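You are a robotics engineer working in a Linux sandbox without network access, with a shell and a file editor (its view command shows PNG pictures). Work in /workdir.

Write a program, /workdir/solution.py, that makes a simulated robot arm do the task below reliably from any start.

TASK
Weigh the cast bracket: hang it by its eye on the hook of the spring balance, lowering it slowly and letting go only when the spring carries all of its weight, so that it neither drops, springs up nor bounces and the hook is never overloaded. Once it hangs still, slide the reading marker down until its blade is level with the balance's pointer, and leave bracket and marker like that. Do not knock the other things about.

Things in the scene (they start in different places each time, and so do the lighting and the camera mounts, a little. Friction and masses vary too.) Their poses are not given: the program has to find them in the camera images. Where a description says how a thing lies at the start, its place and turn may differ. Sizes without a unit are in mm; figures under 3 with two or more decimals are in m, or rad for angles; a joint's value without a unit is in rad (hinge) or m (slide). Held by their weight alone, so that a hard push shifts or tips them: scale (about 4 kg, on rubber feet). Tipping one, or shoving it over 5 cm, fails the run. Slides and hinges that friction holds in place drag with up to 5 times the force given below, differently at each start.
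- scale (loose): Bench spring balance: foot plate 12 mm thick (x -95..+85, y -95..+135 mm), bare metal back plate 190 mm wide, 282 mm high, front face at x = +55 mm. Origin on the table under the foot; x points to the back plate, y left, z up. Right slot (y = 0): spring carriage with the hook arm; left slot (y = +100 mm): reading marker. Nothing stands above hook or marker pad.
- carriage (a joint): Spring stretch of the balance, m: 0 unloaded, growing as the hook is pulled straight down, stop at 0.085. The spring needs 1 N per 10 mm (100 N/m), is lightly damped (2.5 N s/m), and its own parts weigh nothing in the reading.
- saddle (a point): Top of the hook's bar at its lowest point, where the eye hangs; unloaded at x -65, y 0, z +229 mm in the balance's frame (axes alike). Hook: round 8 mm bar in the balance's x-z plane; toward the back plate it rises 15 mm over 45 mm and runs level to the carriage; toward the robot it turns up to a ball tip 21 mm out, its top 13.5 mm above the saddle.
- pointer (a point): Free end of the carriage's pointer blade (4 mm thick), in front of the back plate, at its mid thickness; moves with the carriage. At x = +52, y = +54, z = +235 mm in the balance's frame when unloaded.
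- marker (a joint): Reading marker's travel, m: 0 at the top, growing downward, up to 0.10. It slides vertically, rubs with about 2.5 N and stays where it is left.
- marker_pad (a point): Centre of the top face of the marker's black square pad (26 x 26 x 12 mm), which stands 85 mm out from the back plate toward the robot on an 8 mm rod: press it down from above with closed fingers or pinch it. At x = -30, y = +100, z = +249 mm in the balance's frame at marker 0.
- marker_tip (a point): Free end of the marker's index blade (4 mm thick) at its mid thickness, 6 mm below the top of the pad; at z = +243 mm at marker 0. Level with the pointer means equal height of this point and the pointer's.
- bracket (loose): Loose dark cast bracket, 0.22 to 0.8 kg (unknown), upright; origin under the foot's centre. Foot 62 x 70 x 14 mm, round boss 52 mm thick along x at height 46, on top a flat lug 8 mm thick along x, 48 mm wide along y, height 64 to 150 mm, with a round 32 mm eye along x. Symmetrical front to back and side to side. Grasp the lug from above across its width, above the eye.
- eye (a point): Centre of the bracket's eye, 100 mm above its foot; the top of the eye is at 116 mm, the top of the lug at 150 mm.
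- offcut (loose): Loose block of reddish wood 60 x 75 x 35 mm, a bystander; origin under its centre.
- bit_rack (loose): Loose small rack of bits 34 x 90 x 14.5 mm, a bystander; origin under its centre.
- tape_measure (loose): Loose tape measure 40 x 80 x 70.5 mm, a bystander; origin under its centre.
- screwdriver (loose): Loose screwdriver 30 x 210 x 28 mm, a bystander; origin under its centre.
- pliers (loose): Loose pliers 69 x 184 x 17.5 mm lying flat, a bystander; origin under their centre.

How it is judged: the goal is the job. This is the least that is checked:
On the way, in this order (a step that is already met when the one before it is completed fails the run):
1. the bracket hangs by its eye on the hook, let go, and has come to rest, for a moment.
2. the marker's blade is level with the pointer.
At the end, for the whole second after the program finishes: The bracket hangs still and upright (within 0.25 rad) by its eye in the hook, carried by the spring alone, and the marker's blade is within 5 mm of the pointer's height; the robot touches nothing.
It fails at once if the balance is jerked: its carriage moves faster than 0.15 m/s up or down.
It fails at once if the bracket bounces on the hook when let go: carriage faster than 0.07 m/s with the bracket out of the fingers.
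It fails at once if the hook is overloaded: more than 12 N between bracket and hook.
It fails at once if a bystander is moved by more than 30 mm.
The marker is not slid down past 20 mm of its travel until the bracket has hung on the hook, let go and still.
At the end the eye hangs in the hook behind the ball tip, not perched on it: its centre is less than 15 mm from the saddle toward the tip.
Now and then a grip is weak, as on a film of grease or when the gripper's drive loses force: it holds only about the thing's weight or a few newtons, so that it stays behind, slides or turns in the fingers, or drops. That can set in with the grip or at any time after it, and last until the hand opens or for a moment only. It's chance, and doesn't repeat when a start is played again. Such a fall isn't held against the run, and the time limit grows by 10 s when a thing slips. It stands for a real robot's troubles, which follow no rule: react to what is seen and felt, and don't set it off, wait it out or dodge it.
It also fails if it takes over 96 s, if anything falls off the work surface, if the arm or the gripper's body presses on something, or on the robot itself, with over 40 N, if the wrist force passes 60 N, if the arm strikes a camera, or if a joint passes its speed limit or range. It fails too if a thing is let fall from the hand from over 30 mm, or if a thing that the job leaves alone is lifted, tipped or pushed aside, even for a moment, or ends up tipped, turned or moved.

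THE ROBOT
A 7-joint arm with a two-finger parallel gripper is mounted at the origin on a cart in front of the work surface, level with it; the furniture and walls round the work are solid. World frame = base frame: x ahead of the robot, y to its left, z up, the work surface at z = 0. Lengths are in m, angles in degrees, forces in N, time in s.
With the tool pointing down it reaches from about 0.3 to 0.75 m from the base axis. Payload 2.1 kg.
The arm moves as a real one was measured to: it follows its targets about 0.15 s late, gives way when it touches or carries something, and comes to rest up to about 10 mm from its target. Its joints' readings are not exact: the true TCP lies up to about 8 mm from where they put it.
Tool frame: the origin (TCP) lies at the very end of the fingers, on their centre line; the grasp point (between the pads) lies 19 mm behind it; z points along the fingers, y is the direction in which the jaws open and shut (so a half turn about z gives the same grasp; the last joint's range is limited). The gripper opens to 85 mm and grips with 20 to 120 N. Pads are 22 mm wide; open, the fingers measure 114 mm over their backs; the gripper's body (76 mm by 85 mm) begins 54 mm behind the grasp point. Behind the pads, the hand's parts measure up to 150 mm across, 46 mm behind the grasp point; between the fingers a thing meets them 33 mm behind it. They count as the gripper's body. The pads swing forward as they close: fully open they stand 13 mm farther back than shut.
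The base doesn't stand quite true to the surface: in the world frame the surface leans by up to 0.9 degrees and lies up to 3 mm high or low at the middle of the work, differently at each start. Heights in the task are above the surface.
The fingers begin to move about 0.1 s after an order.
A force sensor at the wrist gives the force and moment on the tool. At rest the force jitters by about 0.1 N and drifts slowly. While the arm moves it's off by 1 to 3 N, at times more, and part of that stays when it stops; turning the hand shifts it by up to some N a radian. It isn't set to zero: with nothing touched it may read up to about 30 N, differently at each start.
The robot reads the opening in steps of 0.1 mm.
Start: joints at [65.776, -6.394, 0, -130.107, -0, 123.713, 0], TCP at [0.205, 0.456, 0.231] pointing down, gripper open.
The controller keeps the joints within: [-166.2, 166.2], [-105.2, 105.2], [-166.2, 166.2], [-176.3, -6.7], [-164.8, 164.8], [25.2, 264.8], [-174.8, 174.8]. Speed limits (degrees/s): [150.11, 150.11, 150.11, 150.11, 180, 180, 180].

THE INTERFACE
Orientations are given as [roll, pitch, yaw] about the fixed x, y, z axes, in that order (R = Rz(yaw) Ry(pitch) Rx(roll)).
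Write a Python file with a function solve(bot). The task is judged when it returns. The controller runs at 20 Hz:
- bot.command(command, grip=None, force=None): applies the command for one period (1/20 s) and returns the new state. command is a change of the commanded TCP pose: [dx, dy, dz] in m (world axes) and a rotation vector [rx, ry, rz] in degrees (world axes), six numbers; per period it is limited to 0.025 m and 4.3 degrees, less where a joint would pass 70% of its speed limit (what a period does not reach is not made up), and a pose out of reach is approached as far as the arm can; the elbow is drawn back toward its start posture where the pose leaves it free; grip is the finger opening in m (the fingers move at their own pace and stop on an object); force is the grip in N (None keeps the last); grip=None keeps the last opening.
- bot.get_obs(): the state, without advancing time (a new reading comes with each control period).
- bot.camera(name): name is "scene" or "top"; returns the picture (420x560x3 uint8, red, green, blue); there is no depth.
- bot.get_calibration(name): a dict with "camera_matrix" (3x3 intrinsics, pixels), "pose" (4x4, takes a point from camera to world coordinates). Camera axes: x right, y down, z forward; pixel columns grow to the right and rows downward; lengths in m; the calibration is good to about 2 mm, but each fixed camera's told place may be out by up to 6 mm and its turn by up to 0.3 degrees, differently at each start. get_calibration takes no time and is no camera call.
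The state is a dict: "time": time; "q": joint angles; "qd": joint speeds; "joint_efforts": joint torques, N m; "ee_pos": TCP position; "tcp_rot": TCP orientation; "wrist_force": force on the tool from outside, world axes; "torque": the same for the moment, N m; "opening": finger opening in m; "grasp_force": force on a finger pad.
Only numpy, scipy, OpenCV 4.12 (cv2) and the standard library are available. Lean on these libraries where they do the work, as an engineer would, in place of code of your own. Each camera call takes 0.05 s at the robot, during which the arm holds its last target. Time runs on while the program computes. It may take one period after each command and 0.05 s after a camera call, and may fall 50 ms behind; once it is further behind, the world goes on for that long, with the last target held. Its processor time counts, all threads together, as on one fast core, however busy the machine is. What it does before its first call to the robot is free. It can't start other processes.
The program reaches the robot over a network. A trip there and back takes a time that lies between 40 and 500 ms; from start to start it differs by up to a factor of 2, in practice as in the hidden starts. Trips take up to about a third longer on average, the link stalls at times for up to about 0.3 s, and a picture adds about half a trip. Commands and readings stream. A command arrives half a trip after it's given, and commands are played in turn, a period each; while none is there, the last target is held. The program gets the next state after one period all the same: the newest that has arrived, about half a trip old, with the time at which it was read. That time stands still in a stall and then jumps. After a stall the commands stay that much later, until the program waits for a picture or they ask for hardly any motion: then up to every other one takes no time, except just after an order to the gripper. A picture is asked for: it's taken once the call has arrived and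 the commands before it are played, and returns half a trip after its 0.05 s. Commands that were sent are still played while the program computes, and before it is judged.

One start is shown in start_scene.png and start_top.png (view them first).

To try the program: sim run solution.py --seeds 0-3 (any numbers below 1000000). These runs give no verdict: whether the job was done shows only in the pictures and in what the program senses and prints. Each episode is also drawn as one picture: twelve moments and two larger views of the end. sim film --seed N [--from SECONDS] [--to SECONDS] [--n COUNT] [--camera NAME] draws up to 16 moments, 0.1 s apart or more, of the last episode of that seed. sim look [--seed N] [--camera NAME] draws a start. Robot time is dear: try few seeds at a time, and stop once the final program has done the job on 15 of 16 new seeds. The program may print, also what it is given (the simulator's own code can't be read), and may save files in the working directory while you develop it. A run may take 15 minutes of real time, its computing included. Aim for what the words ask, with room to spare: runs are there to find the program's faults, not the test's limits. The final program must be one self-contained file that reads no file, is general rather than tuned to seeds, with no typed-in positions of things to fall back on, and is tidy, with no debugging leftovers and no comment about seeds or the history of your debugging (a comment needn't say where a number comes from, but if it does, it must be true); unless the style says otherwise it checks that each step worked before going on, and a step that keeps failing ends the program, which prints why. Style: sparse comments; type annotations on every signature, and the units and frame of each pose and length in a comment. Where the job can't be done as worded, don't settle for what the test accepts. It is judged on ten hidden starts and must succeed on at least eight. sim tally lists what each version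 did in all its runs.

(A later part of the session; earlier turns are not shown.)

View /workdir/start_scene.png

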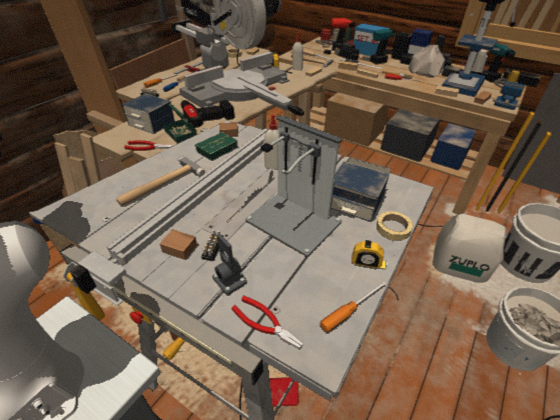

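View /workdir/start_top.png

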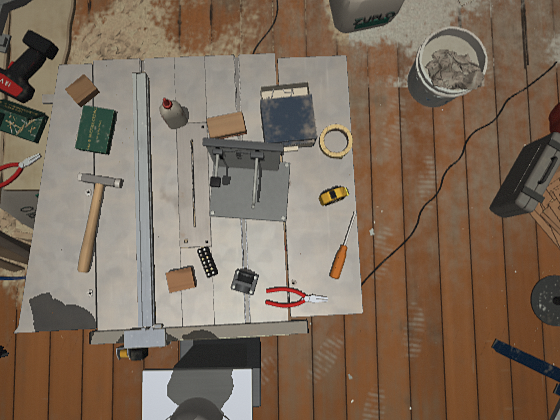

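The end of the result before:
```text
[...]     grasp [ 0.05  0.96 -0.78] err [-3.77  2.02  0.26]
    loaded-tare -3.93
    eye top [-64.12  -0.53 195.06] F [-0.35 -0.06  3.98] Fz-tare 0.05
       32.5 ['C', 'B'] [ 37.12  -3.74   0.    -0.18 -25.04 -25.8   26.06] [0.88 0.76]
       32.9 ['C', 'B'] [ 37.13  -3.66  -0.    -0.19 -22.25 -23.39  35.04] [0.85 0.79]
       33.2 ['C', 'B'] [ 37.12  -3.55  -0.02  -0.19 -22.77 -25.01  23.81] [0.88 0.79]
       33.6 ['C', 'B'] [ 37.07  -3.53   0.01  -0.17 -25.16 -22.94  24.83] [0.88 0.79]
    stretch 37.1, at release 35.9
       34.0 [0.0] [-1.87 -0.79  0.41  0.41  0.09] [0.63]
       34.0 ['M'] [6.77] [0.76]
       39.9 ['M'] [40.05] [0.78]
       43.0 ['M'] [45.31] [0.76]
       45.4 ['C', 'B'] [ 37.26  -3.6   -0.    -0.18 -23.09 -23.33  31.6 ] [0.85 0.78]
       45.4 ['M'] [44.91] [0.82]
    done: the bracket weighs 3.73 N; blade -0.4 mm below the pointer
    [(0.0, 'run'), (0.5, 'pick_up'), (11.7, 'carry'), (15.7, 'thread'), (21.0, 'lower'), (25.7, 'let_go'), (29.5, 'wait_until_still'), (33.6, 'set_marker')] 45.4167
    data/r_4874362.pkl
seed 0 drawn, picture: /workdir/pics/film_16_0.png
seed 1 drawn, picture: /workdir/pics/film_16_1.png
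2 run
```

```bash
cd /workdir; python3 show.py data/r_4697968.pkl >/dev/null
```

View /workdir/v0.png

View /workdir/v1.png

View /workdir/pics/film_16_1.png

```text
Traceback (most recent call last):
  File "/workdir/show.py", line 15, in <module>
    c=v.project(apply(pl[0][1],pl[0][0] and np.array([0,0,.0])) if pl[0][0] not in('B','C','M') else apply(pl[0][1],np.array([0,0,.1]) if pl[0][0]=='B' else np.array([-.02,.03,.2]))).astype(int)
                ~~~~~^^^^^^^^^^^^^^^^^^^^^^^^^^^^^^^^^^^^^^^^^^
  File "/workdir/solution.py", line 80, in apply
    return points @ transform[:3, :3].T + transform[:3, 3]
           ~~~~~~~^~~~~~~~~~~~~~~~~~~~~
ValueError: matmul: Input operand 0 does not have enough dimensions (has 0, gufunc core with signature (n?,k),(k,m?)->(n?,m?) requires 1)
```

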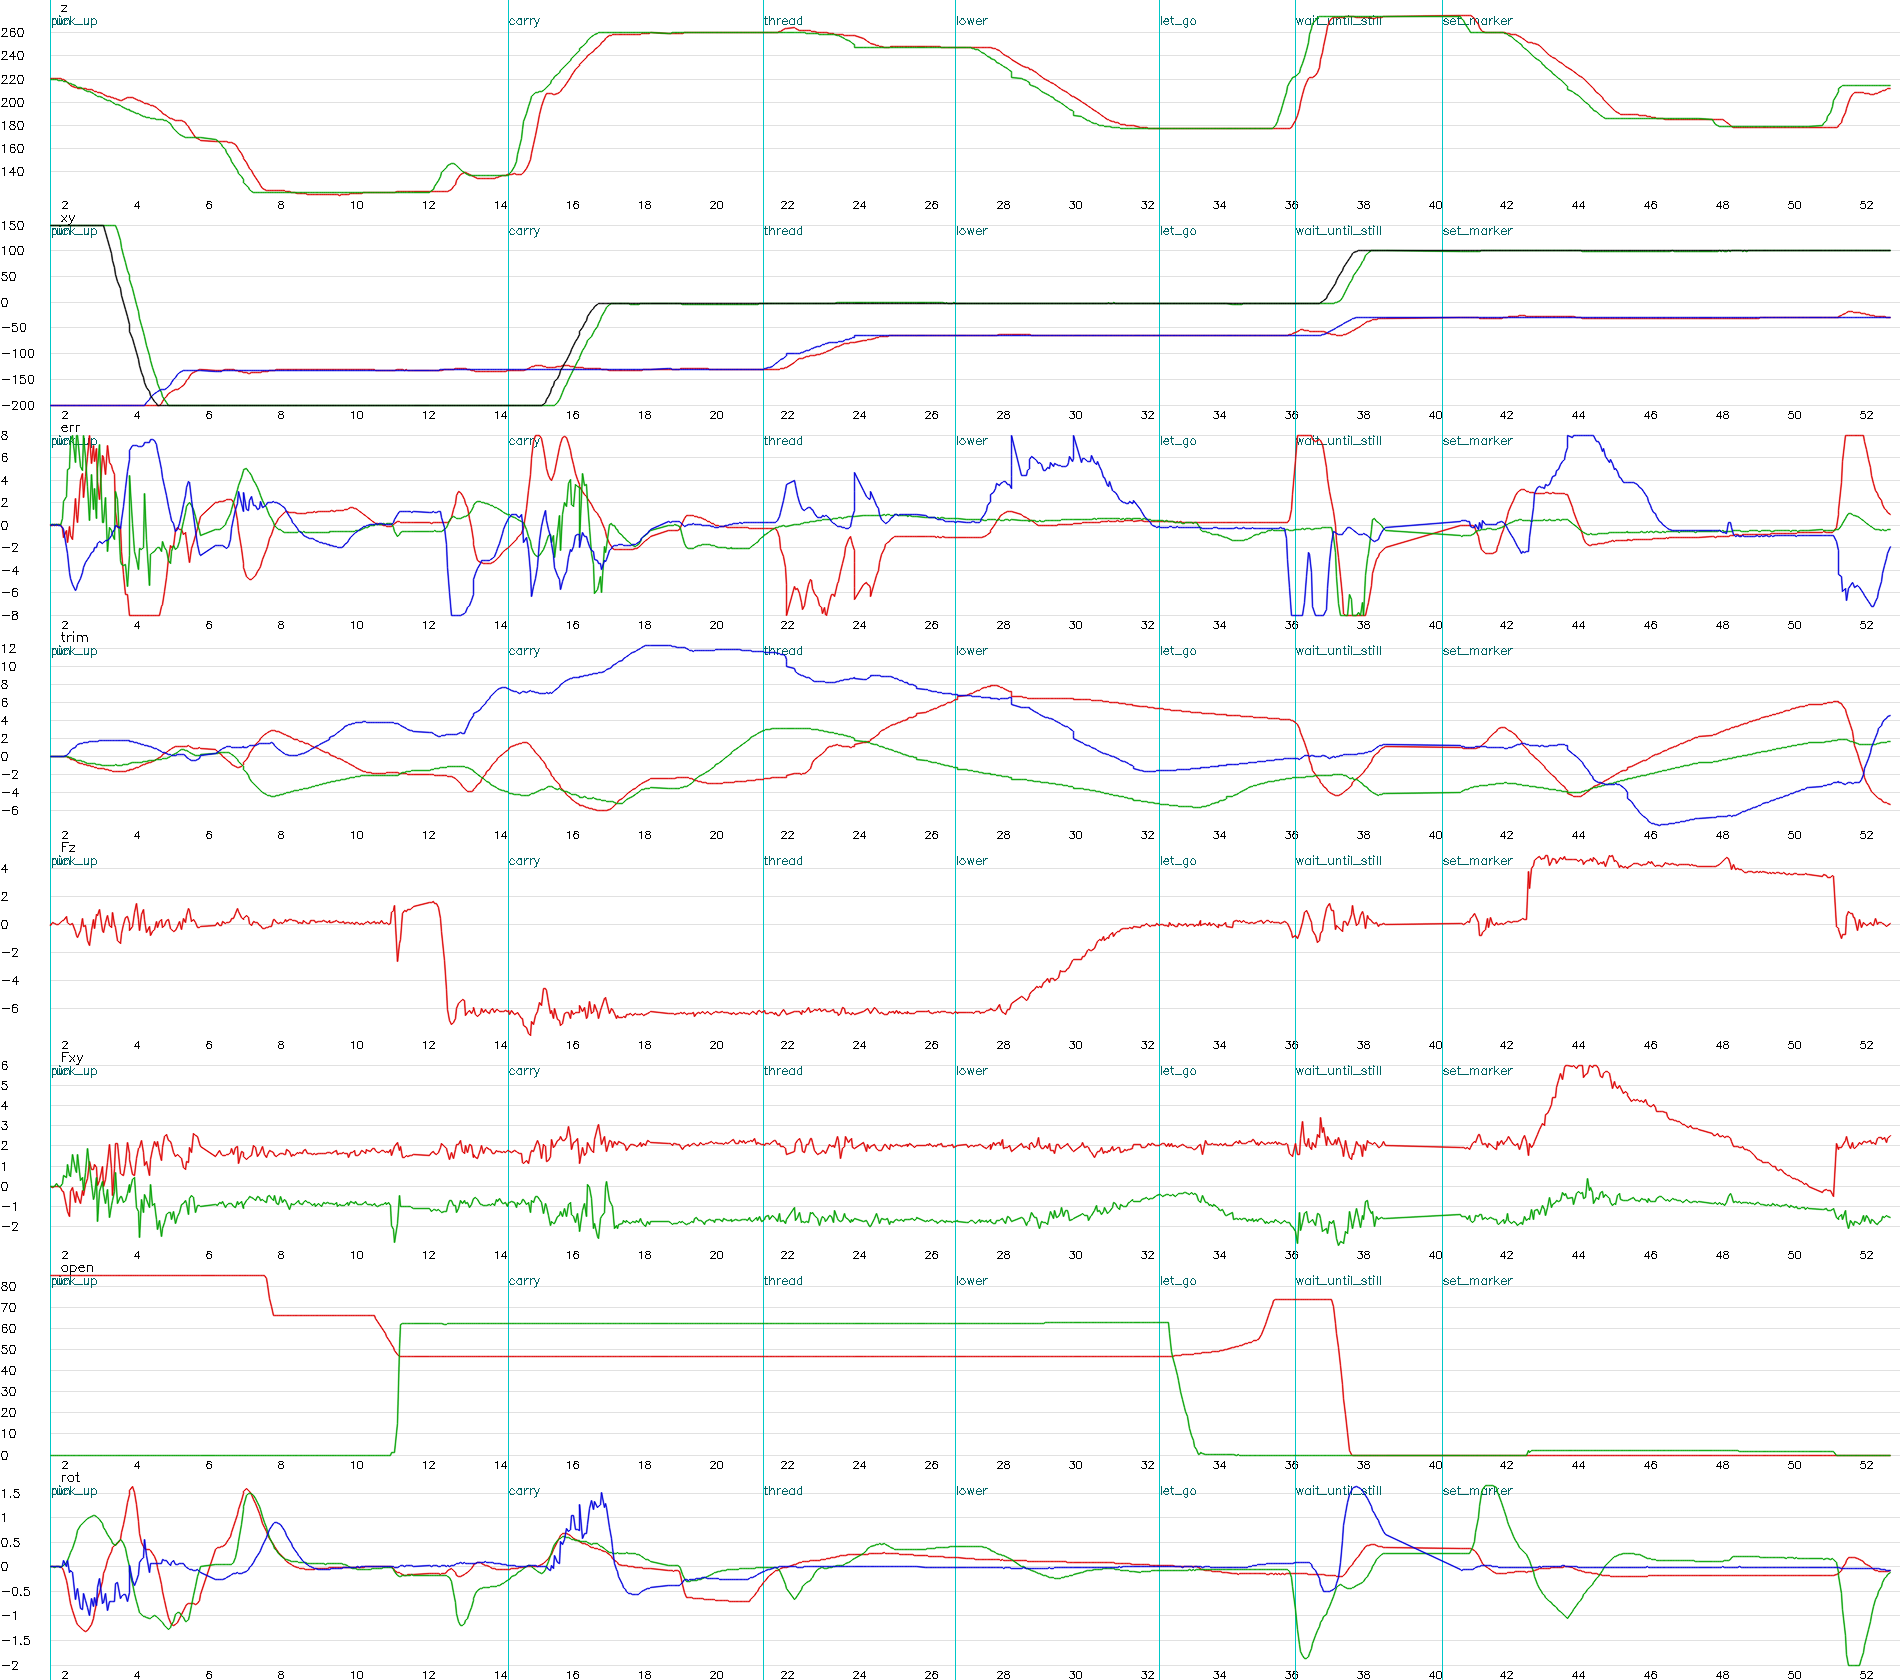

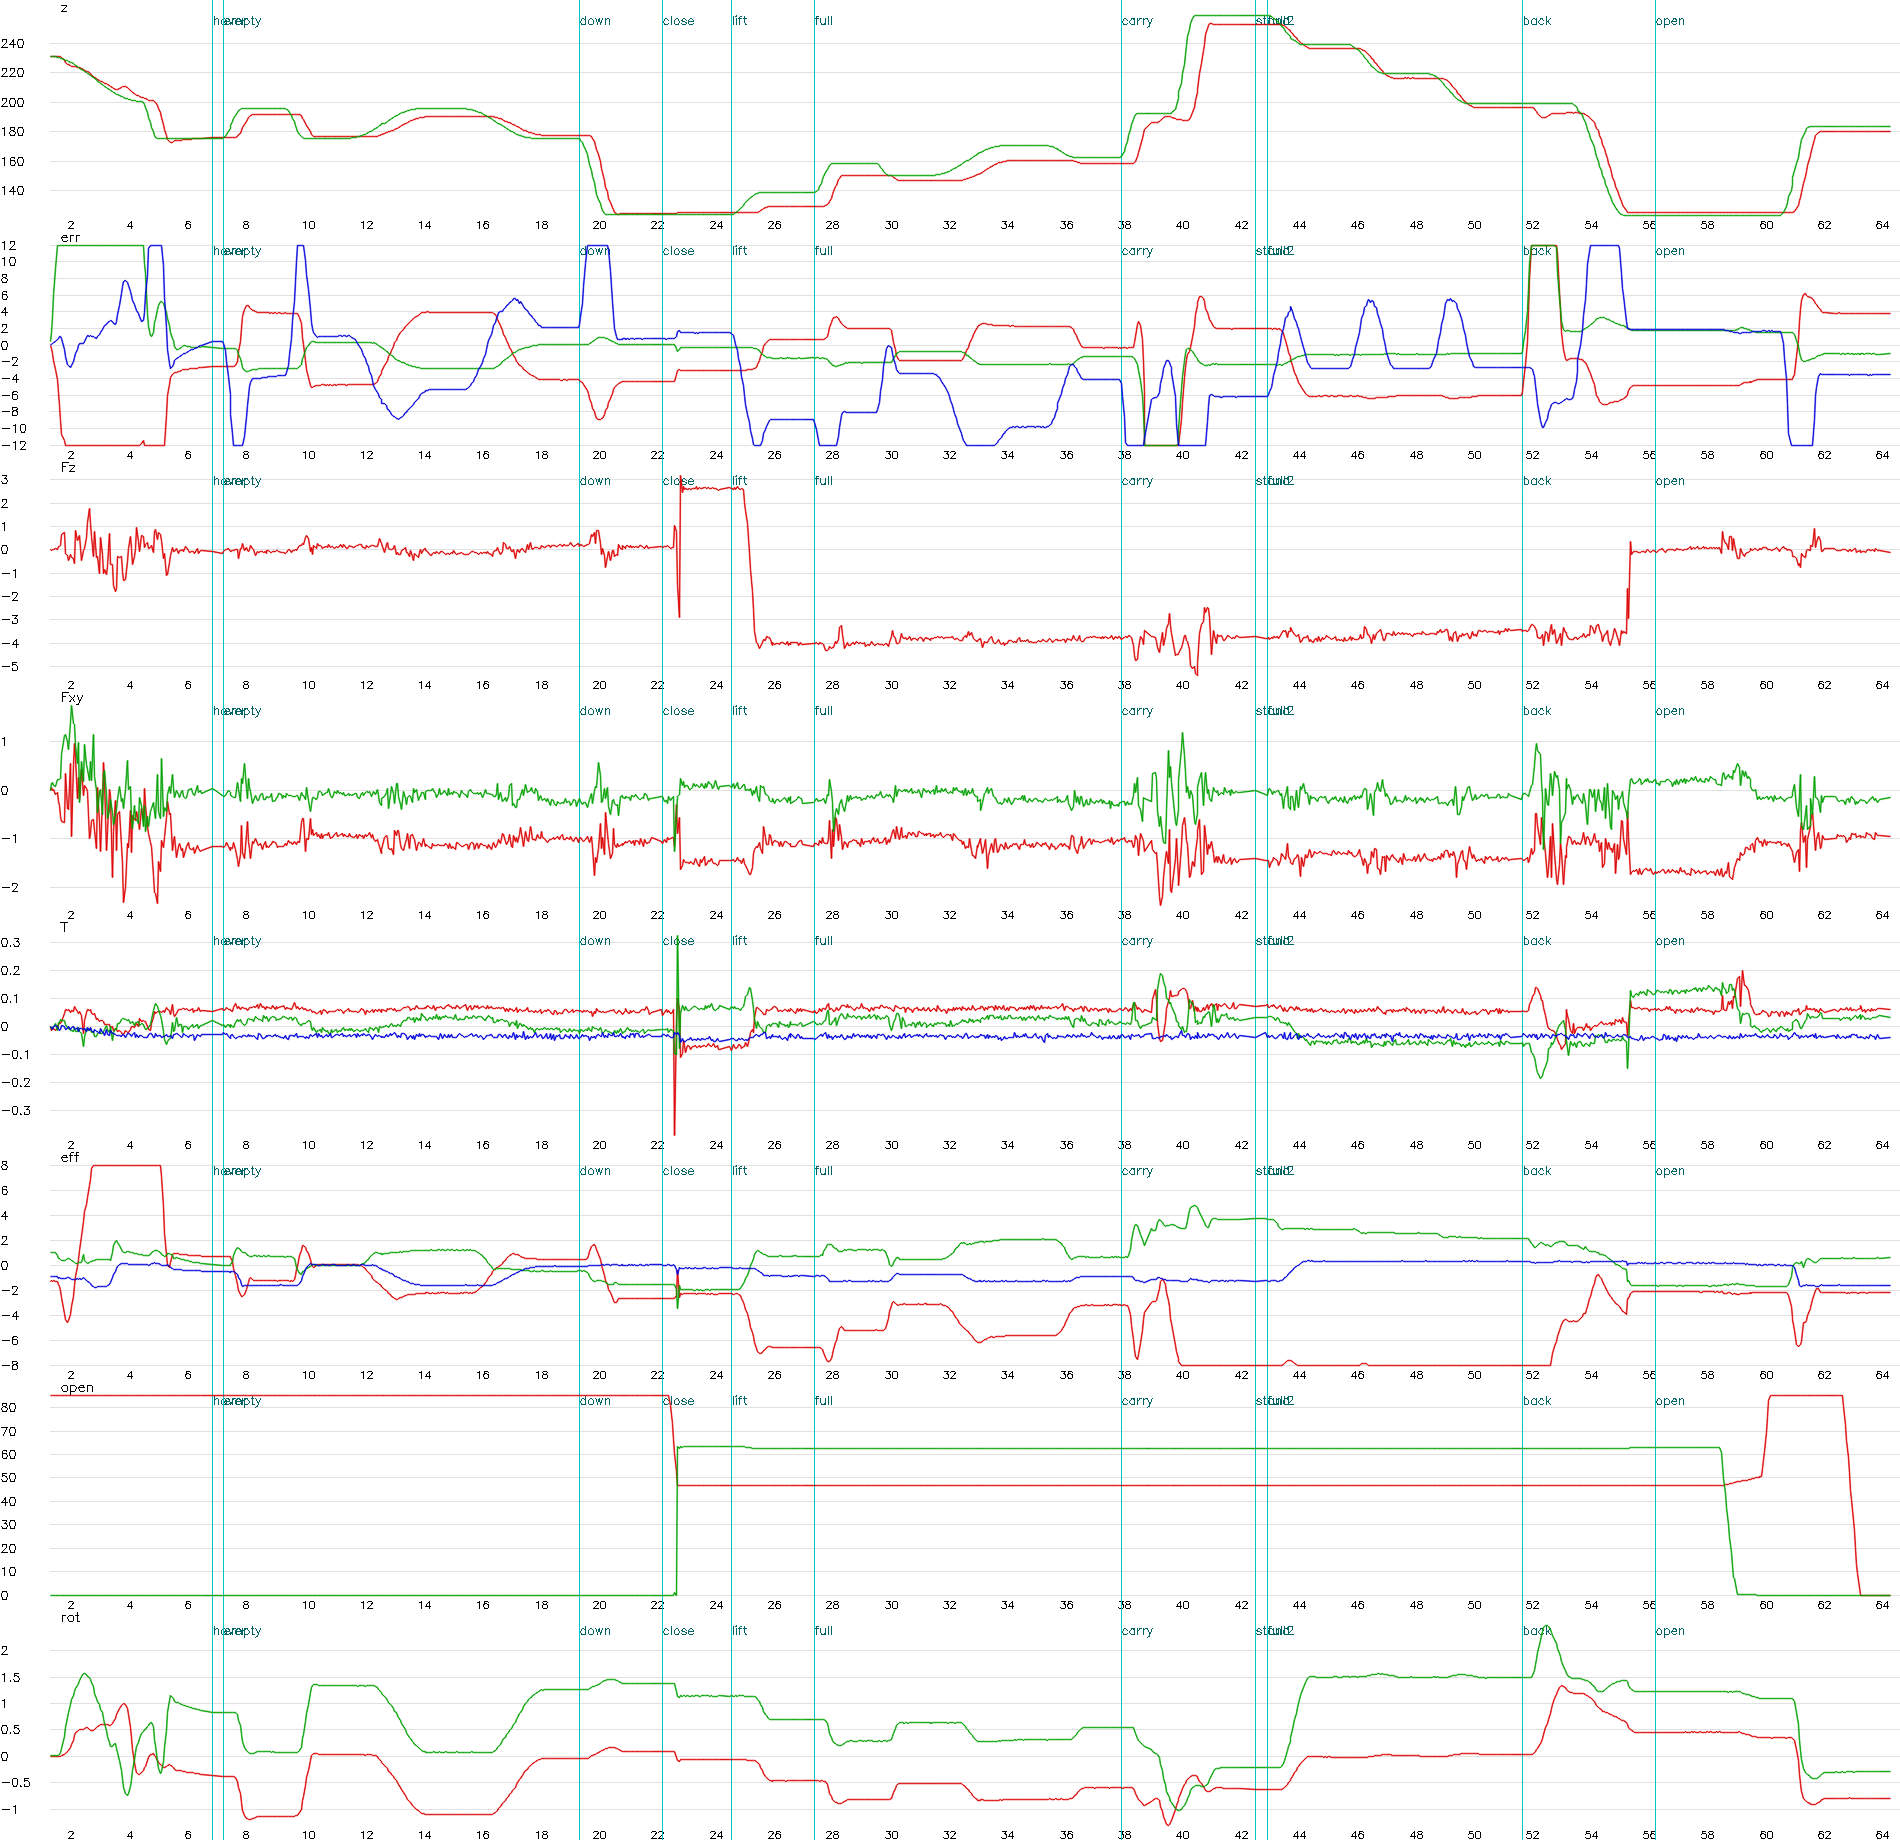

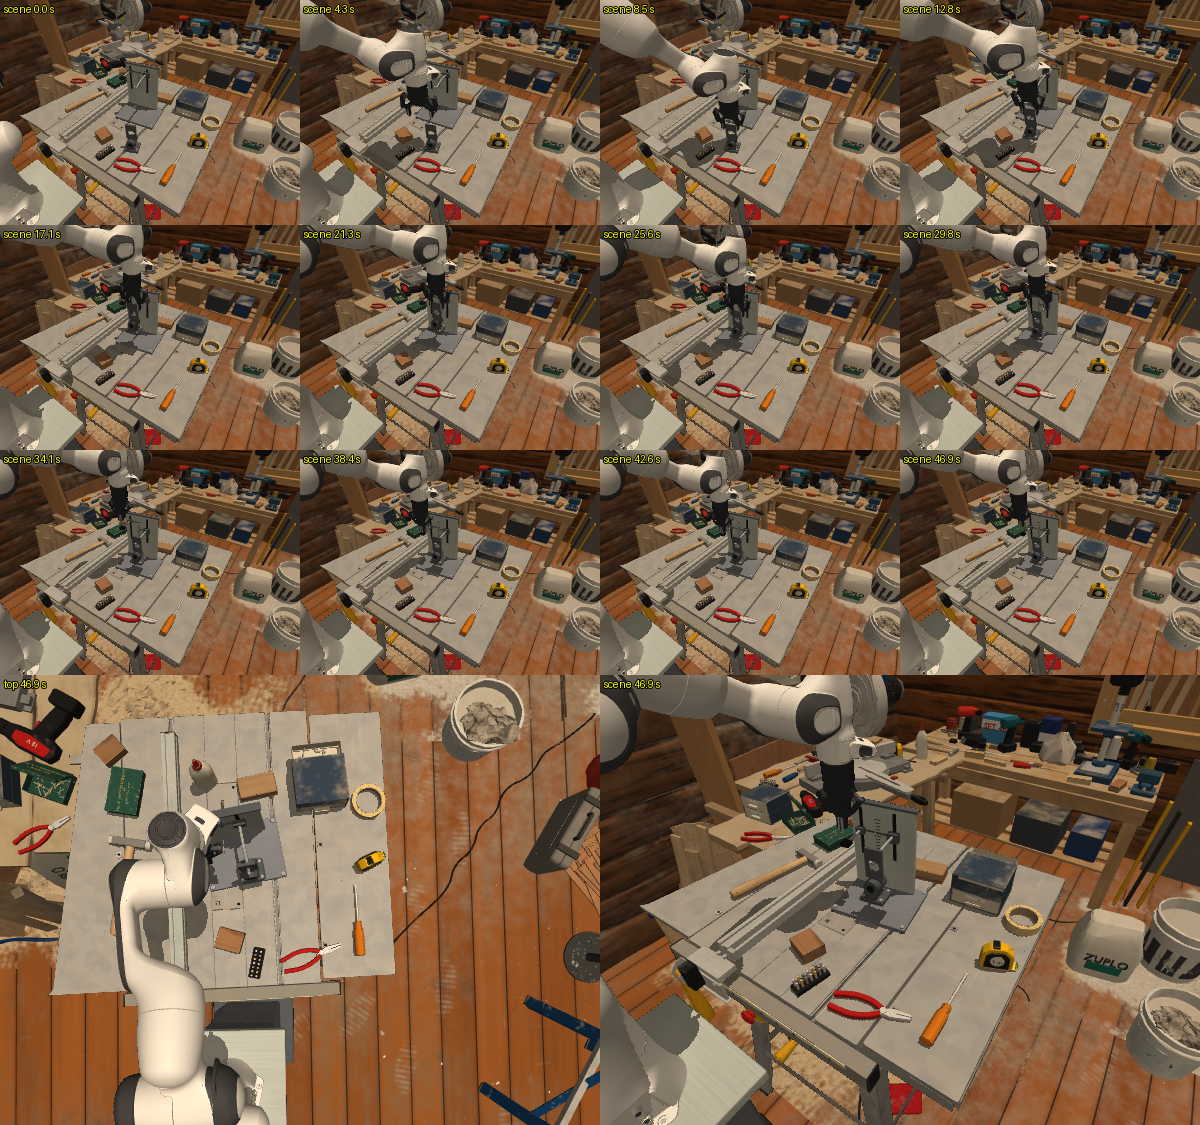

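```bash
cd /workdir; sed -i 's/pl\[0\]\[0\] and np.array(\[0,0,.0\])/np.array([0,0,-.05])/' show.py; python3 show.py data/r_4874362.pkl >/dev/null
```

View /workdir/v0.png

View /workdir/v1.png

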